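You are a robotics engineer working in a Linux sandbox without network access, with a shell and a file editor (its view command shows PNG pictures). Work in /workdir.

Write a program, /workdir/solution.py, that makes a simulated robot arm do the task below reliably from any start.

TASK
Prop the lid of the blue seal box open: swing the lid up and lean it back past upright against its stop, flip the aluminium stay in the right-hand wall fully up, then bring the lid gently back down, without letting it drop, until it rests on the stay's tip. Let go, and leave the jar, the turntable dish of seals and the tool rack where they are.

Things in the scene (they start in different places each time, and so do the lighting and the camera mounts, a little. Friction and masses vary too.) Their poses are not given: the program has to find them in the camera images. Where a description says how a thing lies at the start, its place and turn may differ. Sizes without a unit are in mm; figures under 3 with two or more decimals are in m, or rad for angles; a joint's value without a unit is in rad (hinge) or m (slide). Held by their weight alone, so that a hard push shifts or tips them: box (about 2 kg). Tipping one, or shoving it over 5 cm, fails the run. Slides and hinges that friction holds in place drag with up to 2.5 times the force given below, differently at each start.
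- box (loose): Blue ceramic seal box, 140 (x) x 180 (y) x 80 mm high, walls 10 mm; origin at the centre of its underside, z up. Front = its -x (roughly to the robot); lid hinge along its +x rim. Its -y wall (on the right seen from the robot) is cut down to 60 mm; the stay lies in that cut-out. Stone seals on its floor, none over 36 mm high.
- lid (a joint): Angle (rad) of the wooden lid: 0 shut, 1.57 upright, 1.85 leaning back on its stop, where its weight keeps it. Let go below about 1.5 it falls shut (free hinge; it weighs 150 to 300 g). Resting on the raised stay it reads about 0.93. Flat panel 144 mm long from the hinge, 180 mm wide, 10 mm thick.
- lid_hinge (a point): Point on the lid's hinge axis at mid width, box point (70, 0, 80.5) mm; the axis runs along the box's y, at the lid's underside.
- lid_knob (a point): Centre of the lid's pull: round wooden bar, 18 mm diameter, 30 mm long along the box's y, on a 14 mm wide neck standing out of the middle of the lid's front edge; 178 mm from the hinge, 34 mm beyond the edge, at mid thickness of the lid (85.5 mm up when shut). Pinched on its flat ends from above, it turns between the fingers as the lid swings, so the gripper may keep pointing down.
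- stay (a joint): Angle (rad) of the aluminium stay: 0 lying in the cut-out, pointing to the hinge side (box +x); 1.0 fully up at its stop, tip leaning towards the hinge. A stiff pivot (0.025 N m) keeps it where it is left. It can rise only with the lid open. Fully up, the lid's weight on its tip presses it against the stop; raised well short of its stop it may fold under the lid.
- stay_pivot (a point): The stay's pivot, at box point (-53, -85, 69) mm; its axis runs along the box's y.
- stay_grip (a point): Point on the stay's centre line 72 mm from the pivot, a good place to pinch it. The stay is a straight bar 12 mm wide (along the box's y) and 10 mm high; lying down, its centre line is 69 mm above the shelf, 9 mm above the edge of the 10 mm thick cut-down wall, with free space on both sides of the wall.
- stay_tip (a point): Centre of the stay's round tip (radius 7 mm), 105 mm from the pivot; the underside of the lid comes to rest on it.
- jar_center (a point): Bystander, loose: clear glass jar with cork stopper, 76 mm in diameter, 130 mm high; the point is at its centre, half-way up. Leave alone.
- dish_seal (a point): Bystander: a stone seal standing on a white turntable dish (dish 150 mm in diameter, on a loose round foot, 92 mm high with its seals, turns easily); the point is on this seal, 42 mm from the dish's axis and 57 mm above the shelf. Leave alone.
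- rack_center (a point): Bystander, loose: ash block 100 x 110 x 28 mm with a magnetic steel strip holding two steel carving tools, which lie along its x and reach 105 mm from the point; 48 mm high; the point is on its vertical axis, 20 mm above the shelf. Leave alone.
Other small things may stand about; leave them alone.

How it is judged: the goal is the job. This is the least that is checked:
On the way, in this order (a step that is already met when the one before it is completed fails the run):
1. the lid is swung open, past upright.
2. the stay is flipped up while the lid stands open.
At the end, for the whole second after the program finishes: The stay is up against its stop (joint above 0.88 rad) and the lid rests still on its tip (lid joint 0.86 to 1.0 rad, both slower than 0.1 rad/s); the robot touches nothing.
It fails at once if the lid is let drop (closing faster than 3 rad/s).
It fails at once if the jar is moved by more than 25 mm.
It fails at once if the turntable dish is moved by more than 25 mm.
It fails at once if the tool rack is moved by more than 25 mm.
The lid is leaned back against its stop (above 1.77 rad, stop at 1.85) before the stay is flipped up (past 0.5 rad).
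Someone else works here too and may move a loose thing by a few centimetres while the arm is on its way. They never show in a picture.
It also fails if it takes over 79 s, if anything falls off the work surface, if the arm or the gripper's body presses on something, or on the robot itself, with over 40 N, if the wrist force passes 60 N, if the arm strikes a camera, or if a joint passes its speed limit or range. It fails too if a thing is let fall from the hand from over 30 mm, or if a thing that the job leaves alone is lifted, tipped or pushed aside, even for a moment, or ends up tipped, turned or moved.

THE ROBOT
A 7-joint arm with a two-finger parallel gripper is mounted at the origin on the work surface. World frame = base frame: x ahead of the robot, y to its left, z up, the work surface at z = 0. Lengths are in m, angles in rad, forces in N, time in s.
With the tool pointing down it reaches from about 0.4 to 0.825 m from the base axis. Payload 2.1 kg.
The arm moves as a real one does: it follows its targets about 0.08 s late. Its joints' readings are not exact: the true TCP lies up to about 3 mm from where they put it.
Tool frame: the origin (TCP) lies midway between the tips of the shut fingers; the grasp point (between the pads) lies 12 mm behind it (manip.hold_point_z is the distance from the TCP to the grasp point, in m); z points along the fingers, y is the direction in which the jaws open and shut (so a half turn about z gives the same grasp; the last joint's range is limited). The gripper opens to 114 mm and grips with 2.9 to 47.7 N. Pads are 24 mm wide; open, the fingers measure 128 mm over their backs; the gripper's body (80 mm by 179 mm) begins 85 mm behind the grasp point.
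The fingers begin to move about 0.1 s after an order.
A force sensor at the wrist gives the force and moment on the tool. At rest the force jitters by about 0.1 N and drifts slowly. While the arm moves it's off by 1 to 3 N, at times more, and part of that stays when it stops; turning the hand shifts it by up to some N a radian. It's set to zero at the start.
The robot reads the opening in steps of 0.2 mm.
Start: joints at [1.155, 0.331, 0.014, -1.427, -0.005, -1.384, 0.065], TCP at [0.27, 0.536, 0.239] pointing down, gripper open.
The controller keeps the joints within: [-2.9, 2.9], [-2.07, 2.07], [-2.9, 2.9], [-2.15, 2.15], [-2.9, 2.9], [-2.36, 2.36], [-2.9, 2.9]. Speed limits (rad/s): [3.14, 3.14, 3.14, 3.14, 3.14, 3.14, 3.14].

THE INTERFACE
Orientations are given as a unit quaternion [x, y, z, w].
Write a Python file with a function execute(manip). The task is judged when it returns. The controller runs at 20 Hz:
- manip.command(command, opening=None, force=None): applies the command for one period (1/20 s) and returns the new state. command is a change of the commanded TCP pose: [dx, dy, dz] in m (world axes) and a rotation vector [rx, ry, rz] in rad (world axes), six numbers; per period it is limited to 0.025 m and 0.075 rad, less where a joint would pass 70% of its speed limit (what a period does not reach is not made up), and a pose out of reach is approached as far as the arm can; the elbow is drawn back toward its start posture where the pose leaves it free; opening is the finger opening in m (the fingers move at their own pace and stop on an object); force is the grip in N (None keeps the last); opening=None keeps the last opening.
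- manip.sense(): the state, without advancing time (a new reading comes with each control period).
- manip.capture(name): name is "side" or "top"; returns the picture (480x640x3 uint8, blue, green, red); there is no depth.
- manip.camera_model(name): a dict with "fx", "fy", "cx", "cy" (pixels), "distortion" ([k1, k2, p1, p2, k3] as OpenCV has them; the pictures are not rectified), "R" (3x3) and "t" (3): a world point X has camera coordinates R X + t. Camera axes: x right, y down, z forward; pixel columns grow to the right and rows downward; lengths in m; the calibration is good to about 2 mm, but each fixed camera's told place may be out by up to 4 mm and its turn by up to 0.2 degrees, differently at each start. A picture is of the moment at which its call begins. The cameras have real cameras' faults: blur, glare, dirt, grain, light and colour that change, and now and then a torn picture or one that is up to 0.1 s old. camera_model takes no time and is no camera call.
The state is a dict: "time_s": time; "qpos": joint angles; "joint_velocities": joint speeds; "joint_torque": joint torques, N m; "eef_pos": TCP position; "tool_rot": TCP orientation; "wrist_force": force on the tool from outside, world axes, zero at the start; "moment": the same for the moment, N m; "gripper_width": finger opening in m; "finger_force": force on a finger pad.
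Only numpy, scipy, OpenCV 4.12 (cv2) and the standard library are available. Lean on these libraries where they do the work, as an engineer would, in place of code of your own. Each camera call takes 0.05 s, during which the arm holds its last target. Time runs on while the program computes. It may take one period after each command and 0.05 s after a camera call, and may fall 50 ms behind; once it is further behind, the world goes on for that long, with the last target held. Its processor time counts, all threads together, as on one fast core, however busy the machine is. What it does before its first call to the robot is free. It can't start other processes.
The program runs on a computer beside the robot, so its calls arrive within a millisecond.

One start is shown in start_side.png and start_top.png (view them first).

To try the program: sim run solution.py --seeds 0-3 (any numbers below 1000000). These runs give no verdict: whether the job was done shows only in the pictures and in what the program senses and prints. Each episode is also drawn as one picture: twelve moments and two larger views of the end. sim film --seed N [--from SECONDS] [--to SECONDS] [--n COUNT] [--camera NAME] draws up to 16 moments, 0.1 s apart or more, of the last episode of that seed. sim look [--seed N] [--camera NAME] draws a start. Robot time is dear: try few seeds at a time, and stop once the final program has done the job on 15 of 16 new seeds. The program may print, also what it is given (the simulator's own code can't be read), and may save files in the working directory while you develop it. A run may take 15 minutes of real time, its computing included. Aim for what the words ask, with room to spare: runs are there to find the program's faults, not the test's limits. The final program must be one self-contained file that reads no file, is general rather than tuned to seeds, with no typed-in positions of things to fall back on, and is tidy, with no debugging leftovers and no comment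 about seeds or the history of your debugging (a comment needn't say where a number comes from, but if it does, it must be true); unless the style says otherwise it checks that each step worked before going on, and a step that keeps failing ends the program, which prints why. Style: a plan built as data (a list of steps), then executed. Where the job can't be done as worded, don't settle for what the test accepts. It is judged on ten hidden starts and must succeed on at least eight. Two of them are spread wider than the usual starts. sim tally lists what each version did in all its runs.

View /workdir/start_side.png

View /workdir/start_top.png

```bash
cd /workdir; ls -la; sim --help; sim run --help; sim look --help; sim film --help; nproc; python3 -c "import cv2,scipy,numpy;print(cv2.__version__,scipy.__version__,numpy.__version__)"
```

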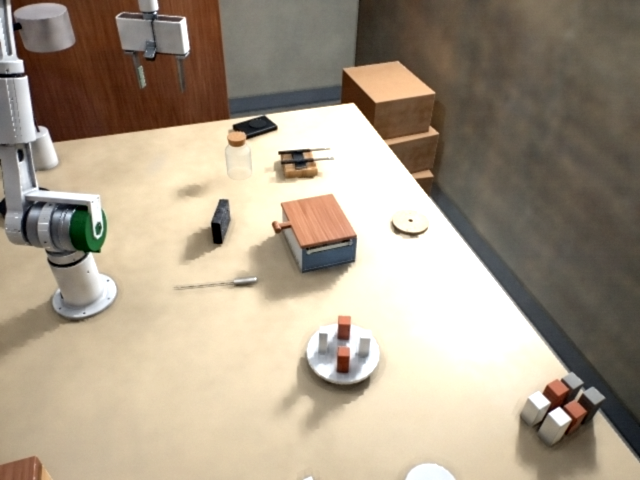

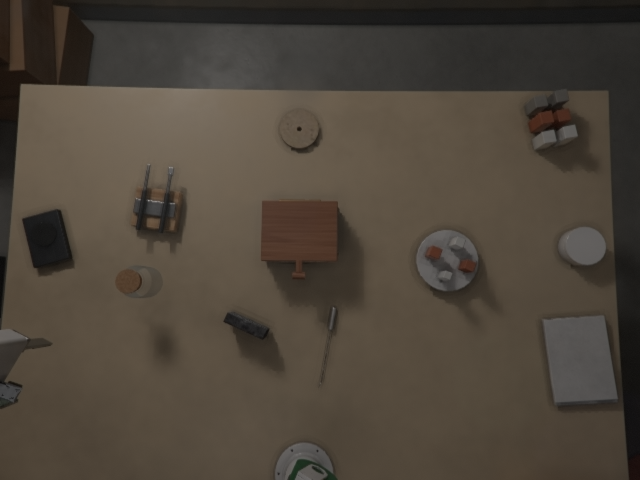

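```text
total 592
drwxr-xr-x  3 agent agent   4096 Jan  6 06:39 .
drwxr-xr-x 23 root  root    4096 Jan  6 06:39 ..
drwxr-xr-x  2 agent agent   4096 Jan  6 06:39 pics
-rw-r--r--  1 agent agent 337323 Jan  1  1970 start_side.png
-rw-r--r--  1 agent agent 250323 Jan  1  1970 start_top.png
usage: sim [-h] {run,look,film,tally} ...

positional arguments:
  {run,look,film,tally}

options:
  -h, --help            show this help message and exit
usage: sim run [-h] [--seeds SEEDS] [--film] program

positional arguments:
  program

options:
  -h, --help     show this help message and exit
  --seeds SEEDS
  --film
usage: sim look [-h] [--seed SEED] [--camera CAMERA]

options:
  -h, --help       show this help message and exit
  --seed SEED
  --camera CAMERA
usage: sim film [-h] [--seed SEED] [--from START] [--to STOP] [--n N]
                [--camera CAMERA]

options:
  -h, --help       show this help message and exit
  --seed SEED
  --from START
  --to STOP
  --n N
  --camera CAMERA
4
4.12.0 1.16.1 2.3.5
```

```bash
cd /workdir; for s in 0 1 2 3; do sim look --seed $s; done; ls -la pics; sim tally; pip list 2>/dev/null
```

```text
picture: /workdir/pics/look_1.png
picture: /workdir/pics/look_2.png
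picture: /workdir/pics/look_3.png
picture: /workdir/pics/look_4.png
total 1084
drwxr-xr-x 2 agent agent   4096 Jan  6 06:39 .
drwxr-xr-x 3 agent agent   4096 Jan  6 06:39 ..
-rw-r--r-- 1 agent agent 323349 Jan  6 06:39 look_1.png
-rw-r--r-- 1 agent agent 252851 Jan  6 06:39 look_2.png
-rw-r--r-- 1 agent agent 319195 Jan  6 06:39 look_3.png
-rw-r--r-- 1 agent agent 201762 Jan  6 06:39 look_4.png
no runs yet
```

View /workdir/pics/look_1.png

View /workdir/pics/look_2.png

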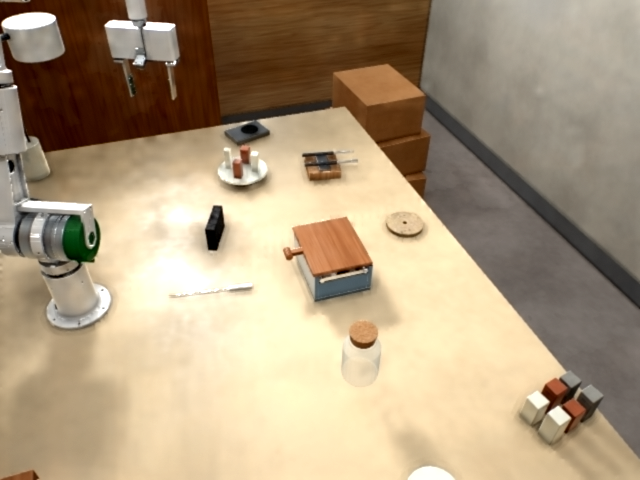

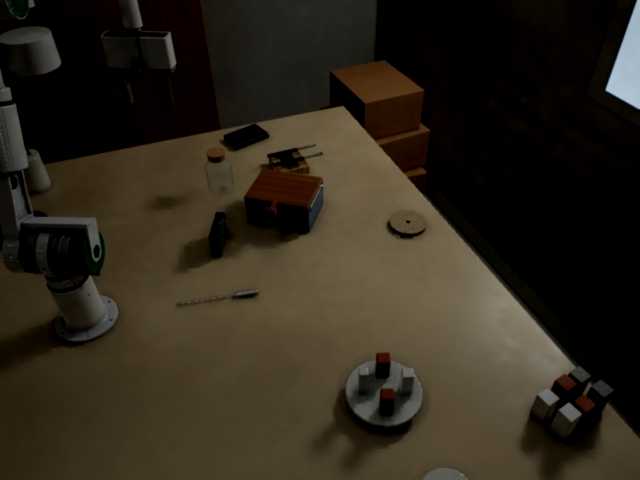

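```bash
cd /workdir; mkdir -p data; cat > grab.py <<'E'
import numpy as np, pickle, os, time
def execute(manip):
    d={'cam':{n:manip.camera_model(n) for n in('side','top')},'s':manip.sense()}
    d['img']={n:[manip.capture(n) for _ in range(4)] for n in('side','top')}
    k=len(os.listdir('/workdir/data'))
    pickle.dump(d,open('/workdir/data/g%d.pkl'%time.time_ns(),'wb'))
    print(d['cam'],d['s'],manip.hold_point_z,[a for a in dir(manip) if a[0]!='_'])
E
time sim run grab.py --seeds 0-1; ls data
```

```text
seed 0: ran (1.7 s)
  peaks (forces smoothed over 0.04 s; joint_speed as a share of its limit): {'wrist_N': 0.02, 'joint_speed': 0.0}
  printed:
    {'side': {'fx': 536.05, 'fy': 536.05, 'cx': 319.5, 'cy': 239.5, 'distortion': array([0., 0., 0., 0., 0.]), 'R': array([[ 0.94322621, -0.33206025,  0.00776582],
           [-0.20984622, -0.61387136, -0.76100363],
           [ 0.25746627,  0.71616894, -0.64870114]]), 't': array([-0.55097561,  0.15549762,  1.23405219])}, 'top': {'fx': 500.2, 'fy': 500.2, 'cx': 316.6, 'cy': 238.5, 'distortion': array([0.069, 0.   , 0.   , 0.   , 0.   ]), 'R': array([[-0.00591367, -0.99998045,  0.00203214],
           [-0.99278754,  0.00562777, -0.11975486],
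           [ 0.11974108, -0.00272568, -0.99280141]]), 't': array([-0.03642003,  0.5725068 ,  1.17198705])}} {'time_s': 0.0, 'qpos': array([ 1.15392447e+00,  3.34778775e-01,  1.72497196e-02, -1.42730221e+00,
           -6.51726083e-05, -1.38033326e+00,  6.61878970e-02]), 'joint_velocities': array([-0.00236928, -0.00096956, -0.00196025,  0.00064479,  0.00121552,
            0.00375641,  0.00024517]), 'joint_torque': array([ 9.98472786e-02, -1.92463402e+01, -8.86823250e-01,  1.25039600e+01,
           -4.09015066e-01, -2.50356824e-02,  1.90976931e-02]), 'eef_pos': array([0.26819544, 0.53818489, 0.23572837]), 'tool_rot': array([ 0.85146267,  0.5244076 , -0.0019397 , -0.00205844]), 'wrist_force': array([0., 0., 0.]), 'moment': array([-0.00199518, -0.00129056, -0.00300107]), 'finger_force': 0.0, 'gripper_width': 0.11356799999999999} 0.0115 ['MotionError', 'camera_model', 'capture', 'command', 'hold_point_z', 'sense']
seed 1: ran (1.7 s)
  peaks (forces smoothed over 0.04 s; joint_speed as a share of its limit): {'wrist_N': 0.02, 'joint_speed': 0.0}
  printed:
    {'side': {'fx': 536.05, 'fy': 536.05, 'cx': 319.5, 'cy': 239.5, 'distortion': array([0., 0., 0., 0., 0.]), 'R': array([[ 0.93537698, -0.35308006, -0.02010889],
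           [-0.24624136, -0.60941879, -0.75364045],
           [ 0.25384068,  0.70988957, -0.65697923]]), 't': array([-0.53746644,  0.18191582,  1.23612176])}, 'top': {'fx': 500.2, 'fy': 500.2, 'cx': 316.6, 'cy': 238.5, 'distortion': array([0.069, 0.   , 0.   , 0.   , 0.   ]), 'R': array([[-2.04439486e-02, -9.99790554e-01, -9.45186151e-04],
           [-9.91620138e-01,  2.03974782e-02, -1.27567411e-01],
           [ 1.27559972e-01, -1.67071596e-03, -9.91829452e-01]]), 't': array([-0.0173346 ,  0.56916278,  1.19263888])}} {'time_s': 0.0, 'qpos': array([ 1.15394478e+00,  3.34797396e-01,  1.72213836e-02, -1.42732244e+00,
           -5.94328704e-05, -1.38027951e+00,  6.61477359e-02]), 'joint_velocities': array([-0.00205813, -0.00017935,  0.0020993 ,  0.00248554,  0.00148262,
            0.0021413 ,  0.00085477]), 'joint_torque': array([ 1.00584013e-01, -1.92408582e+01, -8.84187853e-01,  1.25104857e+01,
           -4.04131769e-01, -2.29302103e-02,  1.90118597e-02]), 'eef_pos': array([0.26820011, 0.53819163, 0.23570889]), 'tool_rot': array([ 0.85145416,  0.52442143, -0.00193267, -0.00206138]), 'wrist_force': array([0., 0., 0.]), 'moment': array([ 0.00296148, -0.00677574,  0.00200467]), 'finger_force': 0.0, 'gripper_width': 0.11356799999999999} 0.0115 ['MotionError', 'camera_model', 'capture', 'command', 'hold_point_z', 'sense']
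2 run
g1799217597698081694.pkl
g1799217598139449780.pkl

real	0m4.506s
user	0m0.026s
sys	0m0.004s
```

```bash
cd /workdir; sed -i '/print(/d' grab.py; sim run grab.py --seeds 2-29 >/dev/null; i=0; for f in $(ls data/g*|sort); do mv $f data/s$i.pkl; i=$((i+1)); done; cat > m.py <<'E'
import pickle,numpy as np,cv2
for n in('top','side'):
  for part in range(2):
    ims=[]
    for s in range(part*15,part*15+15):
        d=pickle.load(open(f'data/s{s}.pkl','rb'))
        im=d['img'][n][0]; im=im[60:400,100:520] if n=='top' else im[100:440,140:560]
        im=im.copy();cv2.putText(im,str(s),(5,20),0,.7,(0,255,0),2);ims.append(im)
    cv2.imwrite(f'pics/m_{n}{part}.png',np.vstack([np.hstack(ims[i*5:i*5+5]) for i in range(3)]))
E
python3 m.py
```

View /workdir/pics/m_top0.png

View /workdir/pics/m_top1.png

View /workdir/pics/m_side0.png

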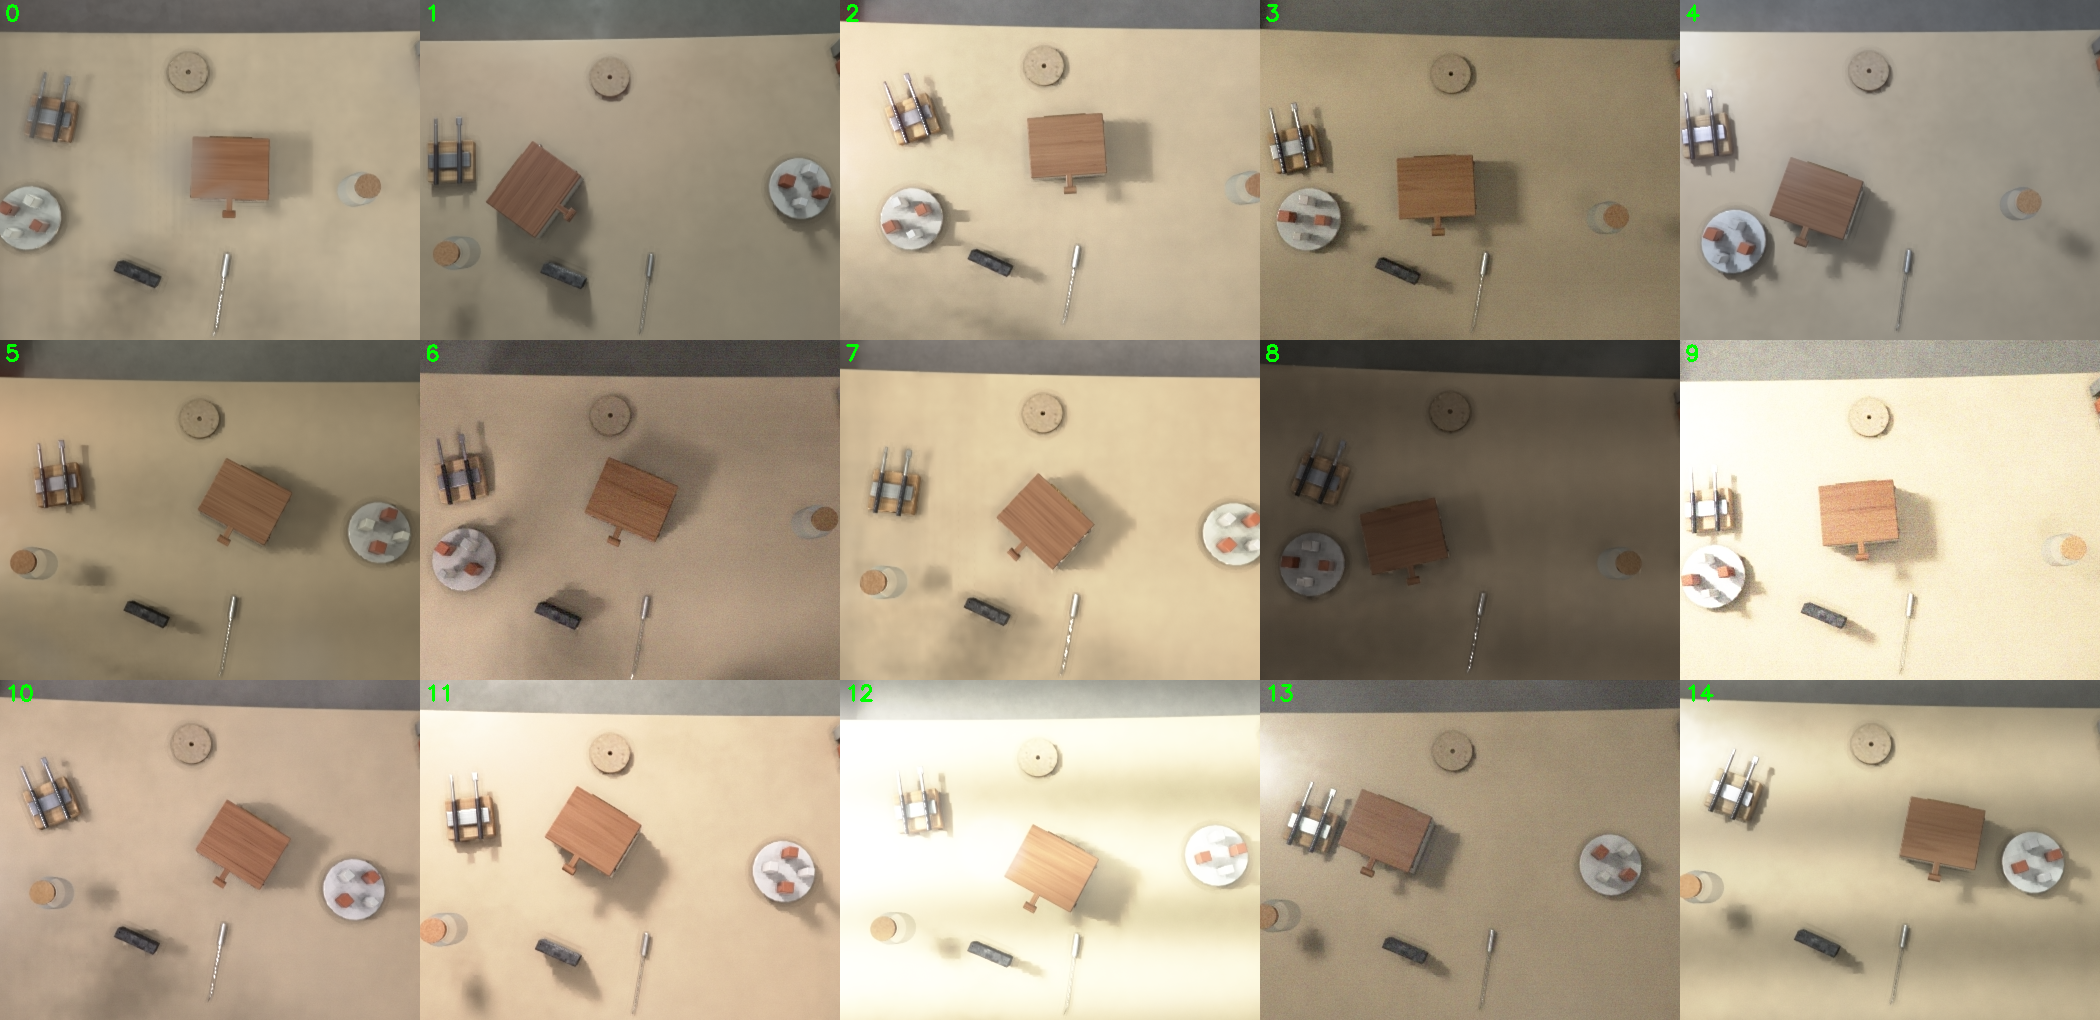

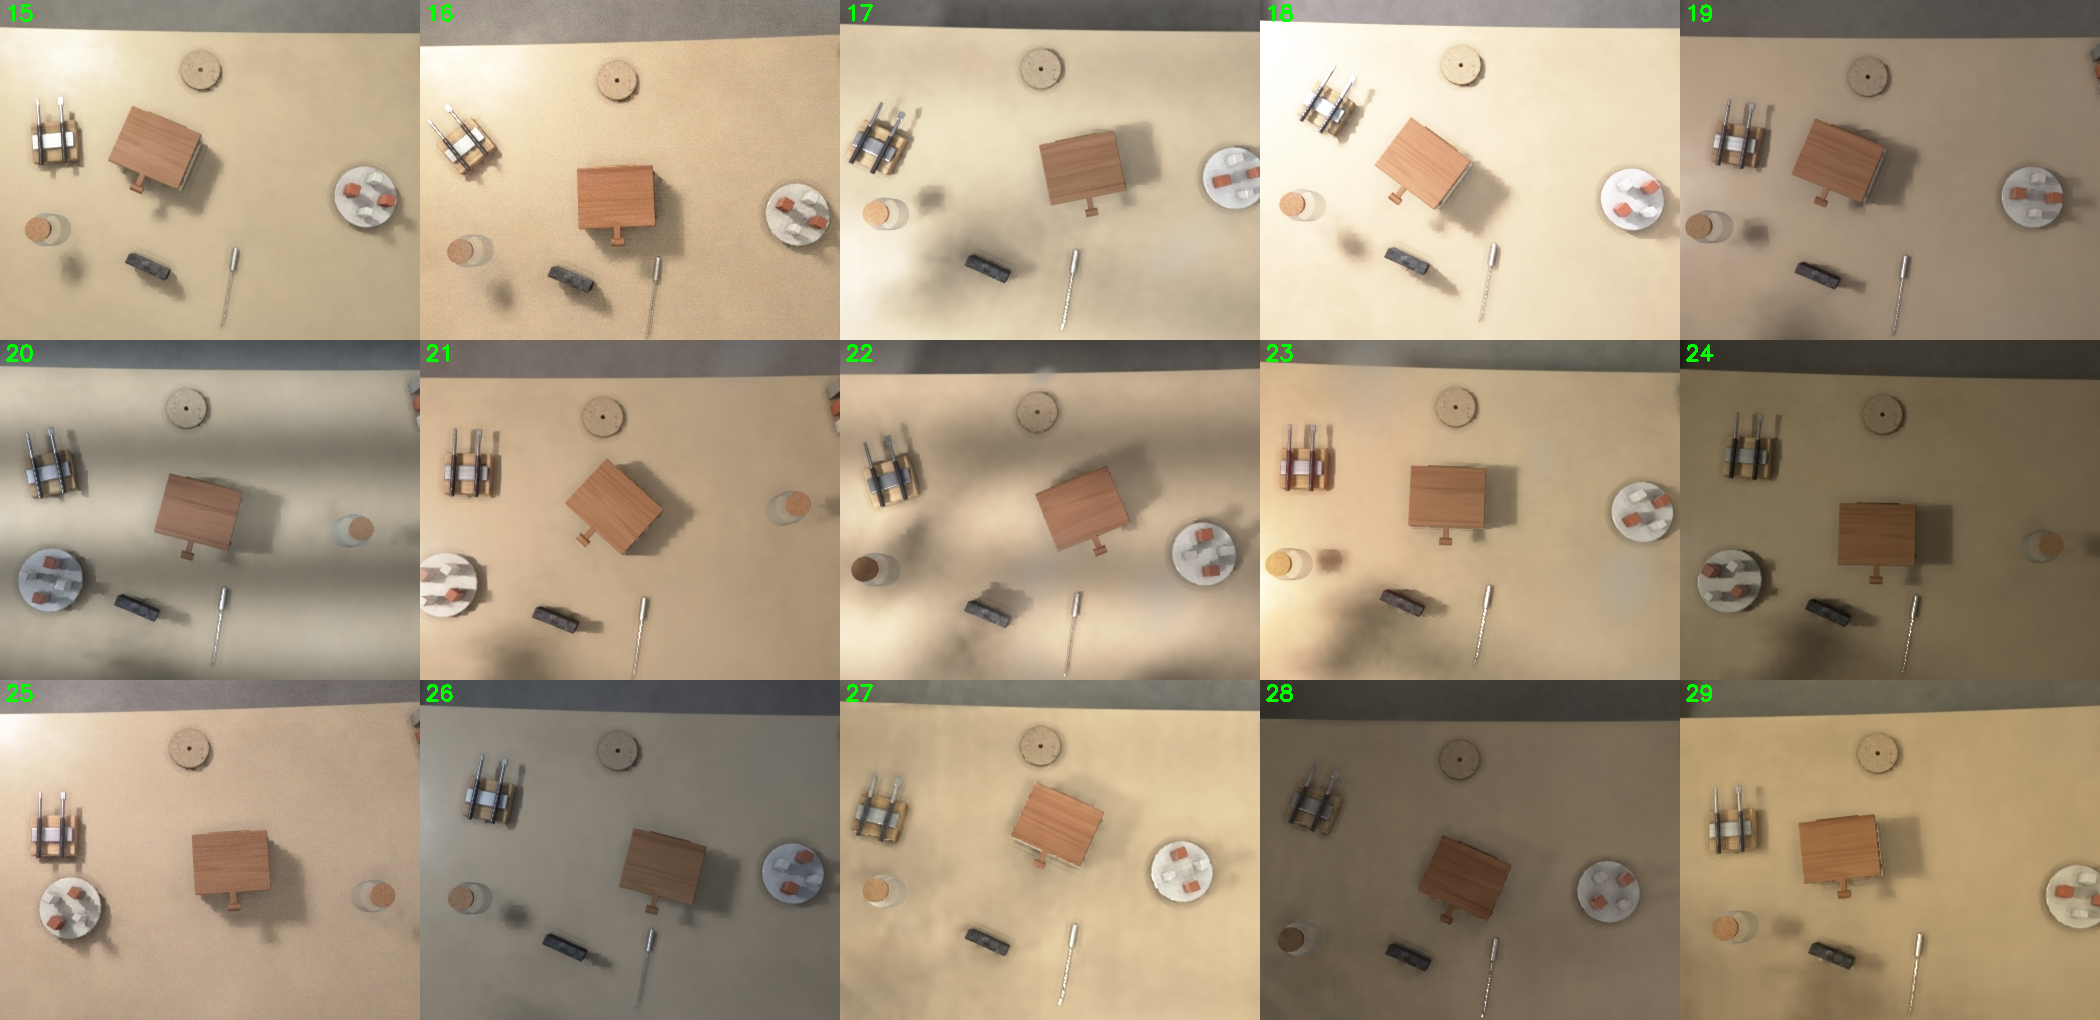

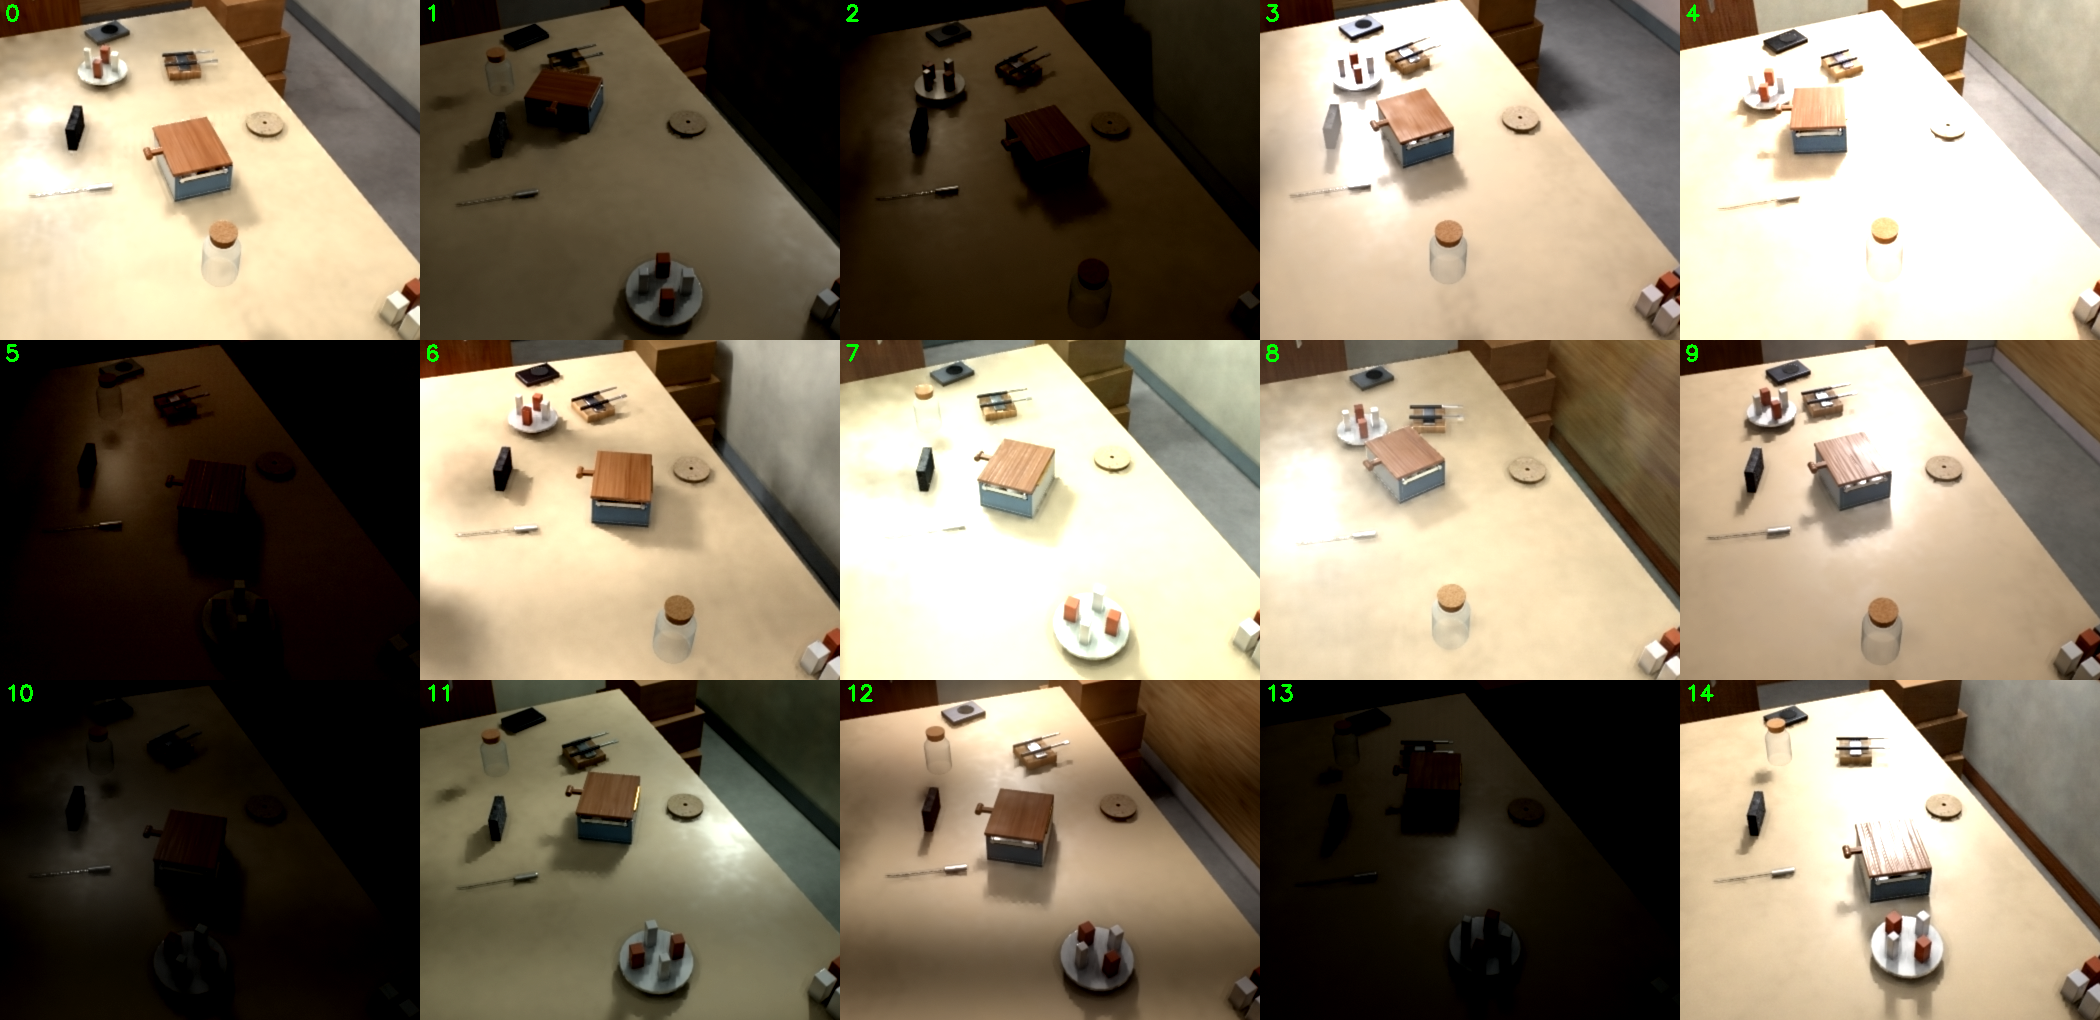

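```bash
cd /workdir; cat > z.py <<'E'
import pickle,numpy as np,cv2
ims=[]
for s,(u,v) in [(0,(330,235)),(1,(215,250)),(8,(245,260)),(12,(310,250))]:
    d=pickle.load(open(f'data/s{s}.pkl','rb'))
    im=np.mean(d['img']['top'],0)[v-65:v+65,u-65:u+65].astype('f4')
    a=cv2.resize(im*255/im.max(),None,fx=4,fy=4,interpolation=cv2.INTER_CUBIC)
    f=np.log((im[...,2]+3)/(im[...,1]+3)); f=(f-f.min())/(f.max()-f.min())*255
    b=cv2.resize(np.dstack([f]*3),None,fx=4,fy=4,interpolation=cv2.INTER_CUBIC)
    ims.append(np.vstack([a,b]))
    for n in d['cam']: c=d['cam'][n];print(n,-c['R'].T@c['t'])
cv2.imwrite('pics/z.png',np.clip(np.hstack(ims),0,255).astype('u1'))
E
python3 z.py
```

View /workdir/pics/z.png

```text
side [ 0.23459841 -0.97129141  0.9231441 ]
top [ 0.42782725 -0.03644679  1.23218488]
side [ 0.23375095 -0.95641571  0.93839758]
top [ 0.41190591 -0.02694789  1.25548461]
side [ 0.24865046 -0.96783243  0.96120483]
top [ 0.44222784 -0.01688673  1.25018239]
side [ 0.24063405 -0.97318365  0.96351786]
top [ 0.4198086  -0.03407862  1.26456795]
```

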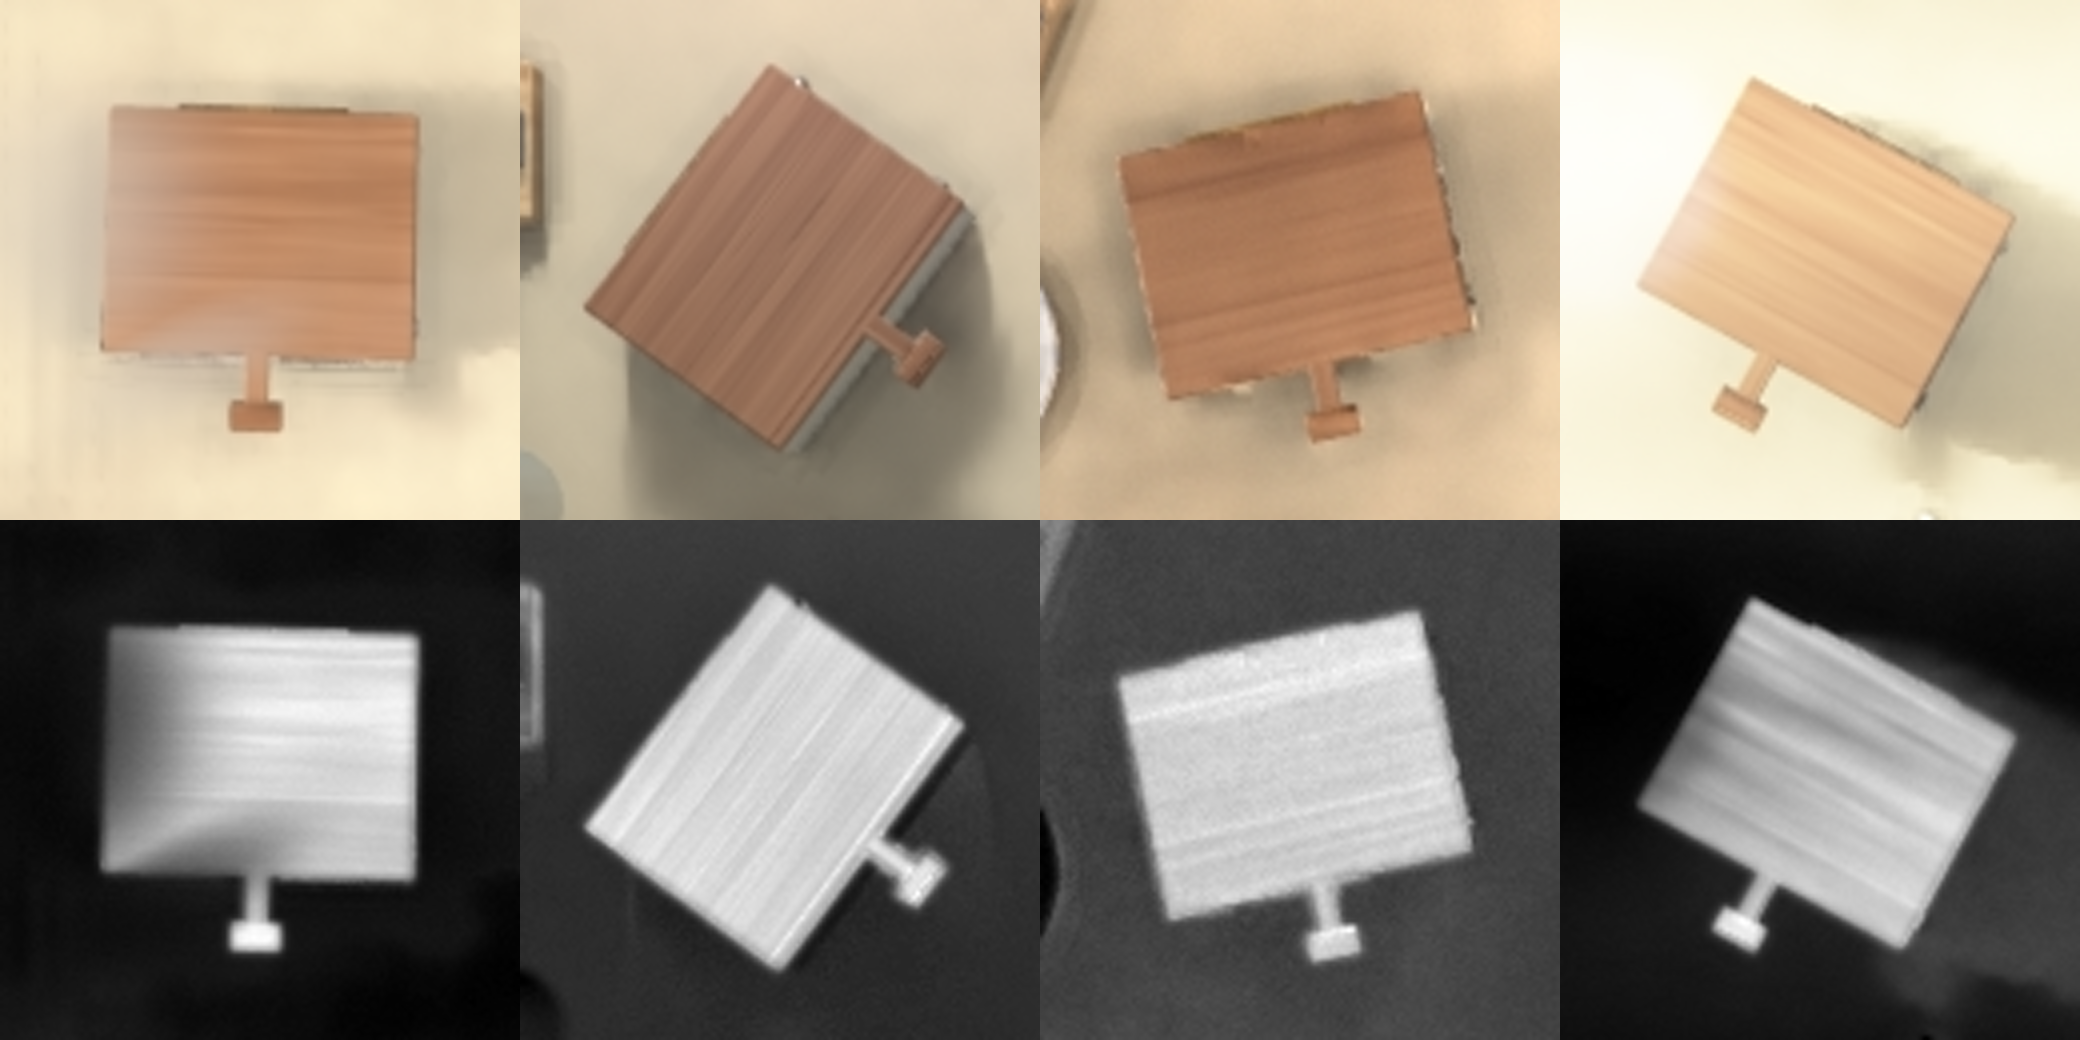

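```bash
cd /workdir; cat > vis.py <<'E'
from dataclasses import dataclass, replace

import cv2
import numpy as np
from scipy.optimize import least_squares
from scipy.spatial.transform import Rotation

HINGE = np.array([0.070, 0.0, 0.0805])
LID_LENGTH, LID_WIDTH, LID_THICKNESS = 0.144, 0.180, 0.010
KNOB_ARM, KNOB_RADIUS, KNOB_LENGTH, NECK_WIDTH = 0.178, 0.009, 0.030, 0.014


def about_y(angle):
    return Rotation.from_rotvec([0.0, angle, 0.0])


def about_z(angle):
    return Rotation.from_rotvec([0.0, 0.0, angle])


@dataclass(frozen=True)
class Box:
    x: float
    y: float
    yaw: float

    def point(self, local):
        return about_z(self.yaw).apply(local) + [self.x, self.y, 0.0]

    def lid_point(self, local, lid):
        return self.point(about_y(lid).apply(local) + HINGE)


PANEL = np.array([[x, y, z] for x in (-LID_LENGTH, 0.0)
                  for y in (-LID_WIDTH / 2, LID_WIDTH / 2) for z in (0.0, LID_THICKNESS)])
KNOB = np.array([-KNOB_ARM, 0.0, LID_THICKNESS / 2])
KNOB_RIMS = np.array([KNOB + [KNOB_RADIUS * np.cos(a), y, KNOB_RADIUS * np.sin(a)]
                      for a in np.arange(16) * np.pi / 8 for y in (-KNOB_LENGTH / 2, KNOB_LENGTH / 2)])


class View:
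    def __init__(self, model, frames):
        self.rvec = cv2.Rodrigues(np.asarray(model["R"], float))[0]
        self.tvec = np.asarray(model["t"], float)
        self.matrix = np.array([[model["fx"], 0, model["cx"]], [0, model["fy"], model["cy"]], [0, 0, 1.0]])
        self.distortion = np.asarray(model["distortion"], float)
        picture = cv2.GaussianBlur(np.median(frames, axis=0).astype(np.float32), (0, 0), 0.7) + 3.0
        self.redness = np.log(picture[..., 2] / picture[..., 1])

    def project(self, points):
        return cv2.projectPoints(np.asarray(points, float), self.rvec, self.tvec, self.matrix, self.distortion)[0][:, 0]

    def sample(self, pixels):
        return cv2.remap(self.redness, pixels.astype(np.float32), None, cv2.INTER_LINEAR, borderMode=cv2.BORDER_REPLICATE)

    def search(self):
        cell = 0.004
        xs, ys = np.arange(0.2, 1.0, cell), np.arange(-0.6, 0.6, cell)
        gx, gy = np.meshgrid(xs, ys)
        plane = np.stack([gx, gy, np.full_like(gx, HINGE[2] + LID_THICKNESS)], -1)
        flat = self.sample(self.project(plane.reshape(-1, 3)).reshape(*gx.shape, 2))
        half = 34
        u, v = np.meshgrid(*[np.arange(-half, half + 1) * cell] * 2)
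        best = (-1.0, None)
        for yaw in np.radians(np.arange(-180, 180, 5)):
            x = np.cos(yaw) * u + np.sin(yaw) * v - HINGE[0]
            y = np.abs(-np.sin(yaw) * u + np.cos(yaw) * v)
            shape = ((x < 0) & (x > -LID_LENGTH) & (y < LID_WIDTH / 2)
                     | (x < 0) & (x > -KNOB_ARM) & (y < NECK_WIDTH / 2)
                     | (np.abs(x + KNOB_ARM) < KNOB_RADIUS) & (y < KNOB_LENGTH / 2))
            scores = cv2.matchTemplate(flat, shape.astype(np.float32), cv2.TM_CCOEFF_NORMED)
            _, score, _, (column, row) = cv2.minMaxLoc(scores)
            if score > best[0]:
                best = (score, Box(xs[column + half], ys[row + half], yaw))
        return best

    def outline(self, box, lid):
        points, normals = [], []
        for solid in (PANEL, KNOB_RIMS):
            pixels = self.project(box.lid_point(solid, lid))
            hull = cv2.convexHull(pixels.astype(np.float32), returnPoints=False)[:, 0]
            for i, j in zip(hull, np.roll(hull, -1)):
                along = pixels[j] - pixels[i]
                length = np.linalg.norm(along)
                for s in np.arange(2.0, length - 1.9, 1.5) / length:
                    points.append(solid[i] + s * (solid[j] - solid[i]))
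                    normals.append([along[1] / length, -along[0] / length])
        return np.array(points), np.array(normals)

    def edges(self, box, lid, reach):
        points, normals = self.outline(box, lid)
        pixels = self.project(box.lid_point(points, lid))
        steps = np.arange(-reach - 1, reach + 1.01, 0.25)
        profile = self.sample(pixels[:, None] + steps[:, None] * normals[:, None])
        fall = profile[:, :-8] - profile[:, 8:]
        peak = fall.argmax(axis=1)
        strength = fall.max(axis=1)
        weight = np.clip(fall - 0.6 * strength[:, None], 0, None) * (np.abs(np.arange(fall.shape[1]) - peak[:, None]) <= 6) + 1e-9
        offset = weight @ steps[4:-4] / weight.sum(axis=1)
        found = strength > max(0.02, 0.25 * np.percentile(strength, 80))
        return points, normals, pixels + offset[:, None] * normals, found

    def fit(self, box, lid):
        pose = np.array([box.x, box.y, box.yaw])
        for reach in (5, 3, 2):
            points, normals, targets, found = self.edges(Box(*pose), lid, reach)
            def misfit(p):
                return ((self.project(Box(*p).lid_point(points[found], lid)) - targets[found]) * normals[found]).sum(axis=1)
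            result = least_squares(misfit, pose, loss="cauchy", f_scale=reach / 5, x_scale=[1, 1, 10], max_nfev=15)
            pose = result.x
        self.dbg=(targets,found,result.fun)
        return Box(*pose), np.sum(np.abs(result.fun) < 1.0) / len(points)
E
cat > t.py <<'E'
from vis import *
import pickle,time
for s in range(30):
    d=pickle.load(open(f'data/s{s}.pkl','rb'));t=time.process_time()
    v=View(d['cam']['top'],d['img']['top'][:3]);sc,b=v.search();t1=time.process_time();b2,q=v.fit(b,0);t2=time.process_time()
    w=View(d['cam']['side'],d['img']['side'][:3]);b3,q3=w.fit(b2,0)
    k=b2.lid_point(KNOB,0);k2=b2.lid_point(KNOB,1.85)
    print(s,'%.2f  %.3f %.3f %5.1f q%.2f rms%.2f | side d %5.1f %5.1f %5.2f q%.2f | r %.3f %.3f| t %.2f %.2f'%(sc,b2.x,b2.y,np.degrees(b2.yaw),q,np.std(v.dbg[2]),(b3.x-b2.x)*1e3,(b3.y-b2.y)*1e3,np.degrees(b3.yaw-b2.yaw),q3,np.hypot(*k[:2]),np.hypot(*k2[:2]),t1-t,t2-t1))
E
python3 t.py
```

```text
0 0.92  0.593 -0.070  -2.0 q0.98 rms0.26 | side d  -5.7  -5.8  0.20 q0.87 | r 0.490 0.721| t 0.15 0.02
1 0.97  0.545 0.216  53.0 q0.96 rms0.25 | side d  12.3  -8.0 -0.58 q0.46 | r 0.497 0.695| t 0.12 0.02
2 0.97  0.630 -0.034   5.3 q0.98 rms0.27 | side d   1.0   9.7  0.27 q0.51 | r 0.524 0.754| t 0.12 0.02
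3 0.97  0.548 0.056   3.7 q0.87 rms0.49 | side d   2.3   0.5  0.60 q0.71 | r 0.443 0.674| t 0.11 0.02
4 0.96  0.515 0.149 -19.9 q0.97 rms0.45 | side d  -2.3  -1.5  0.23 q0.54 | r 0.454 0.641| t 0.11 0.02
5 0.97  0.616 -0.086 -27.7 q0.98 rms0.28 | side d   4.2   6.7 -0.15 q0.52 | r 0.521 0.739| t 0.11 0.02
6 0.96  0.618 -0.029 -22.1 q0.98 rms0.30 | side d   5.3   0.4 -0.52 q0.88 | r 0.518 0.736| t 0.12 0.02
7 0.97  0.560 0.010 -41.2 q0.96 rms0.37 | side d   0.1   3.5 -0.94 q0.61 | r 0.485 0.657| t 0.11 0.02
8 0.97  0.520 0.122  14.4 q0.97 rms0.37 | side d  -0.5  -2.3 -0.51 q0.65 | r 0.426 0.658| t 0.11 0.02
9 0.92  0.592 0.057   4.1 q0.92 rms0.36 | side d -10.8   0.5  0.36 q0.55 | r 0.487 0.719| t 0.13 0.02
10 0.96  0.582 -0.103 -30.2 q0.98 rms0.29 | side d  -8.6   3.2  3.83 q0.44 | r 0.491 0.709| t 0.12 0.02
11 0.95  0.629 0.065 -31.1 q0.97 rms0.46 | side d  -3.6   3.6 -0.09 q0.39 | r 0.550 0.735| t 0.11 0.02
12 0.93  0.545 -0.007 -28.6 q0.99 rms0.35 | side d   9.3   7.0 -0.07 q0.67 | r 0.452 0.657| t 0.10 0.01
13 0.95  0.636 0.190 -23.0 q0.91 rms0.50 | side d  -2.0   9.2  0.82 q0.66 | r 0.585 0.763| t 0.10 0.02
14 0.98  0.609 -0.143  -9.6 q0.98 rms0.27 | side d   0.3  -2.0 -0.18 q0.41 | r 0.518 0.749| t 0.09 0.01
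15 0.96  0.626 0.133 -21.9 q0.97 rms0.39 | side d  -4.0  -8.2  0.59 q0.70 | r 0.554 0.746| t 0.09 0.02
16 0.97  0.532 0.028   1.4 q0.94 rms0.37 | side d   4.4  -2.3  0.37 q0.89 | r 0.424 0.656| t 0.10 0.01
17 0.96  0.583 -0.069  12.3 q0.95 rms0.31 | side d   1.2  -7.8  0.04 q0.86 | r 0.486 0.706| t 0.10 0.02
18 0.94  0.579 0.110 -35.2 q0.95 rms0.45 | side d   8.9  -2.8  2.85 q0.31 | r 0.520 0.681| t 0.10 0.02
19 0.97  0.622 0.096 -21.9 q0.99 rms0.38 | side d  -4.9  -6.9  1.61 q0.67 | r 0.539 0.738| t 0.11 0.01
20 0.98  0.572 -0.005 -14.3 q0.99 rms0.30 | side d   1.0   7.9  1.12 q0.50 | r 0.468 0.693| t 0.10 0.02
21 0.97  0.609 0.006 -43.2 q0.97 rms0.39 | side d  -7.4 -12.2 -0.54 q0.88 | r 0.536 0.703| t 0.10 0.01
22 0.97  0.587 -0.078  21.2 q0.99 rms0.29 | side d  -2.0  -1.4 -0.13 q0.90 | r 0.501 0.704| t 0.10 0.01
23 0.97  0.602 0.040  -0.8 q0.99 rms0.29 | side d  -8.6  -6.4  0.46 q0.84 | r 0.495 0.727| t 0.09 0.01
24 0.98  0.529 0.037   0.3 q0.98 rms0.31 | side d   2.5   2.1  1.38 q0.65 | r 0.422 0.653| t 0.10 0.01
25 0.97  0.535 -0.067   2.0 q0.97 rms0.39 | side d   4.8   2.5  0.34 q0.66 | r 0.433 0.662| t 0.16 0.02
26 0.97  0.540 -0.086 -13.6 q0.97 rms0.33 | side d   6.0   1.9  0.58 q0.34 | r 0.439 0.670| t 0.17 0.02
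27 0.97  0.631 -0.021 -23.3 q0.98 rms0.26 | side d  -1.8  -4.6 -0.34 q0.78 | r 0.532 0.748| t 0.16 0.02
28 0.97  0.533 0.013 -23.1 q0.97 rms0.37 | side d   1.8  -8.8 -0.55 q0.77 | r 0.437 0.648| t 0.16 0.01
29 0.97  0.594 0.118   5.3 q0.98 rms0.35 | side d  -2.1   1.8 -1.10 q0.68 | r 0.498 0.729| t 0.10 0.02
```

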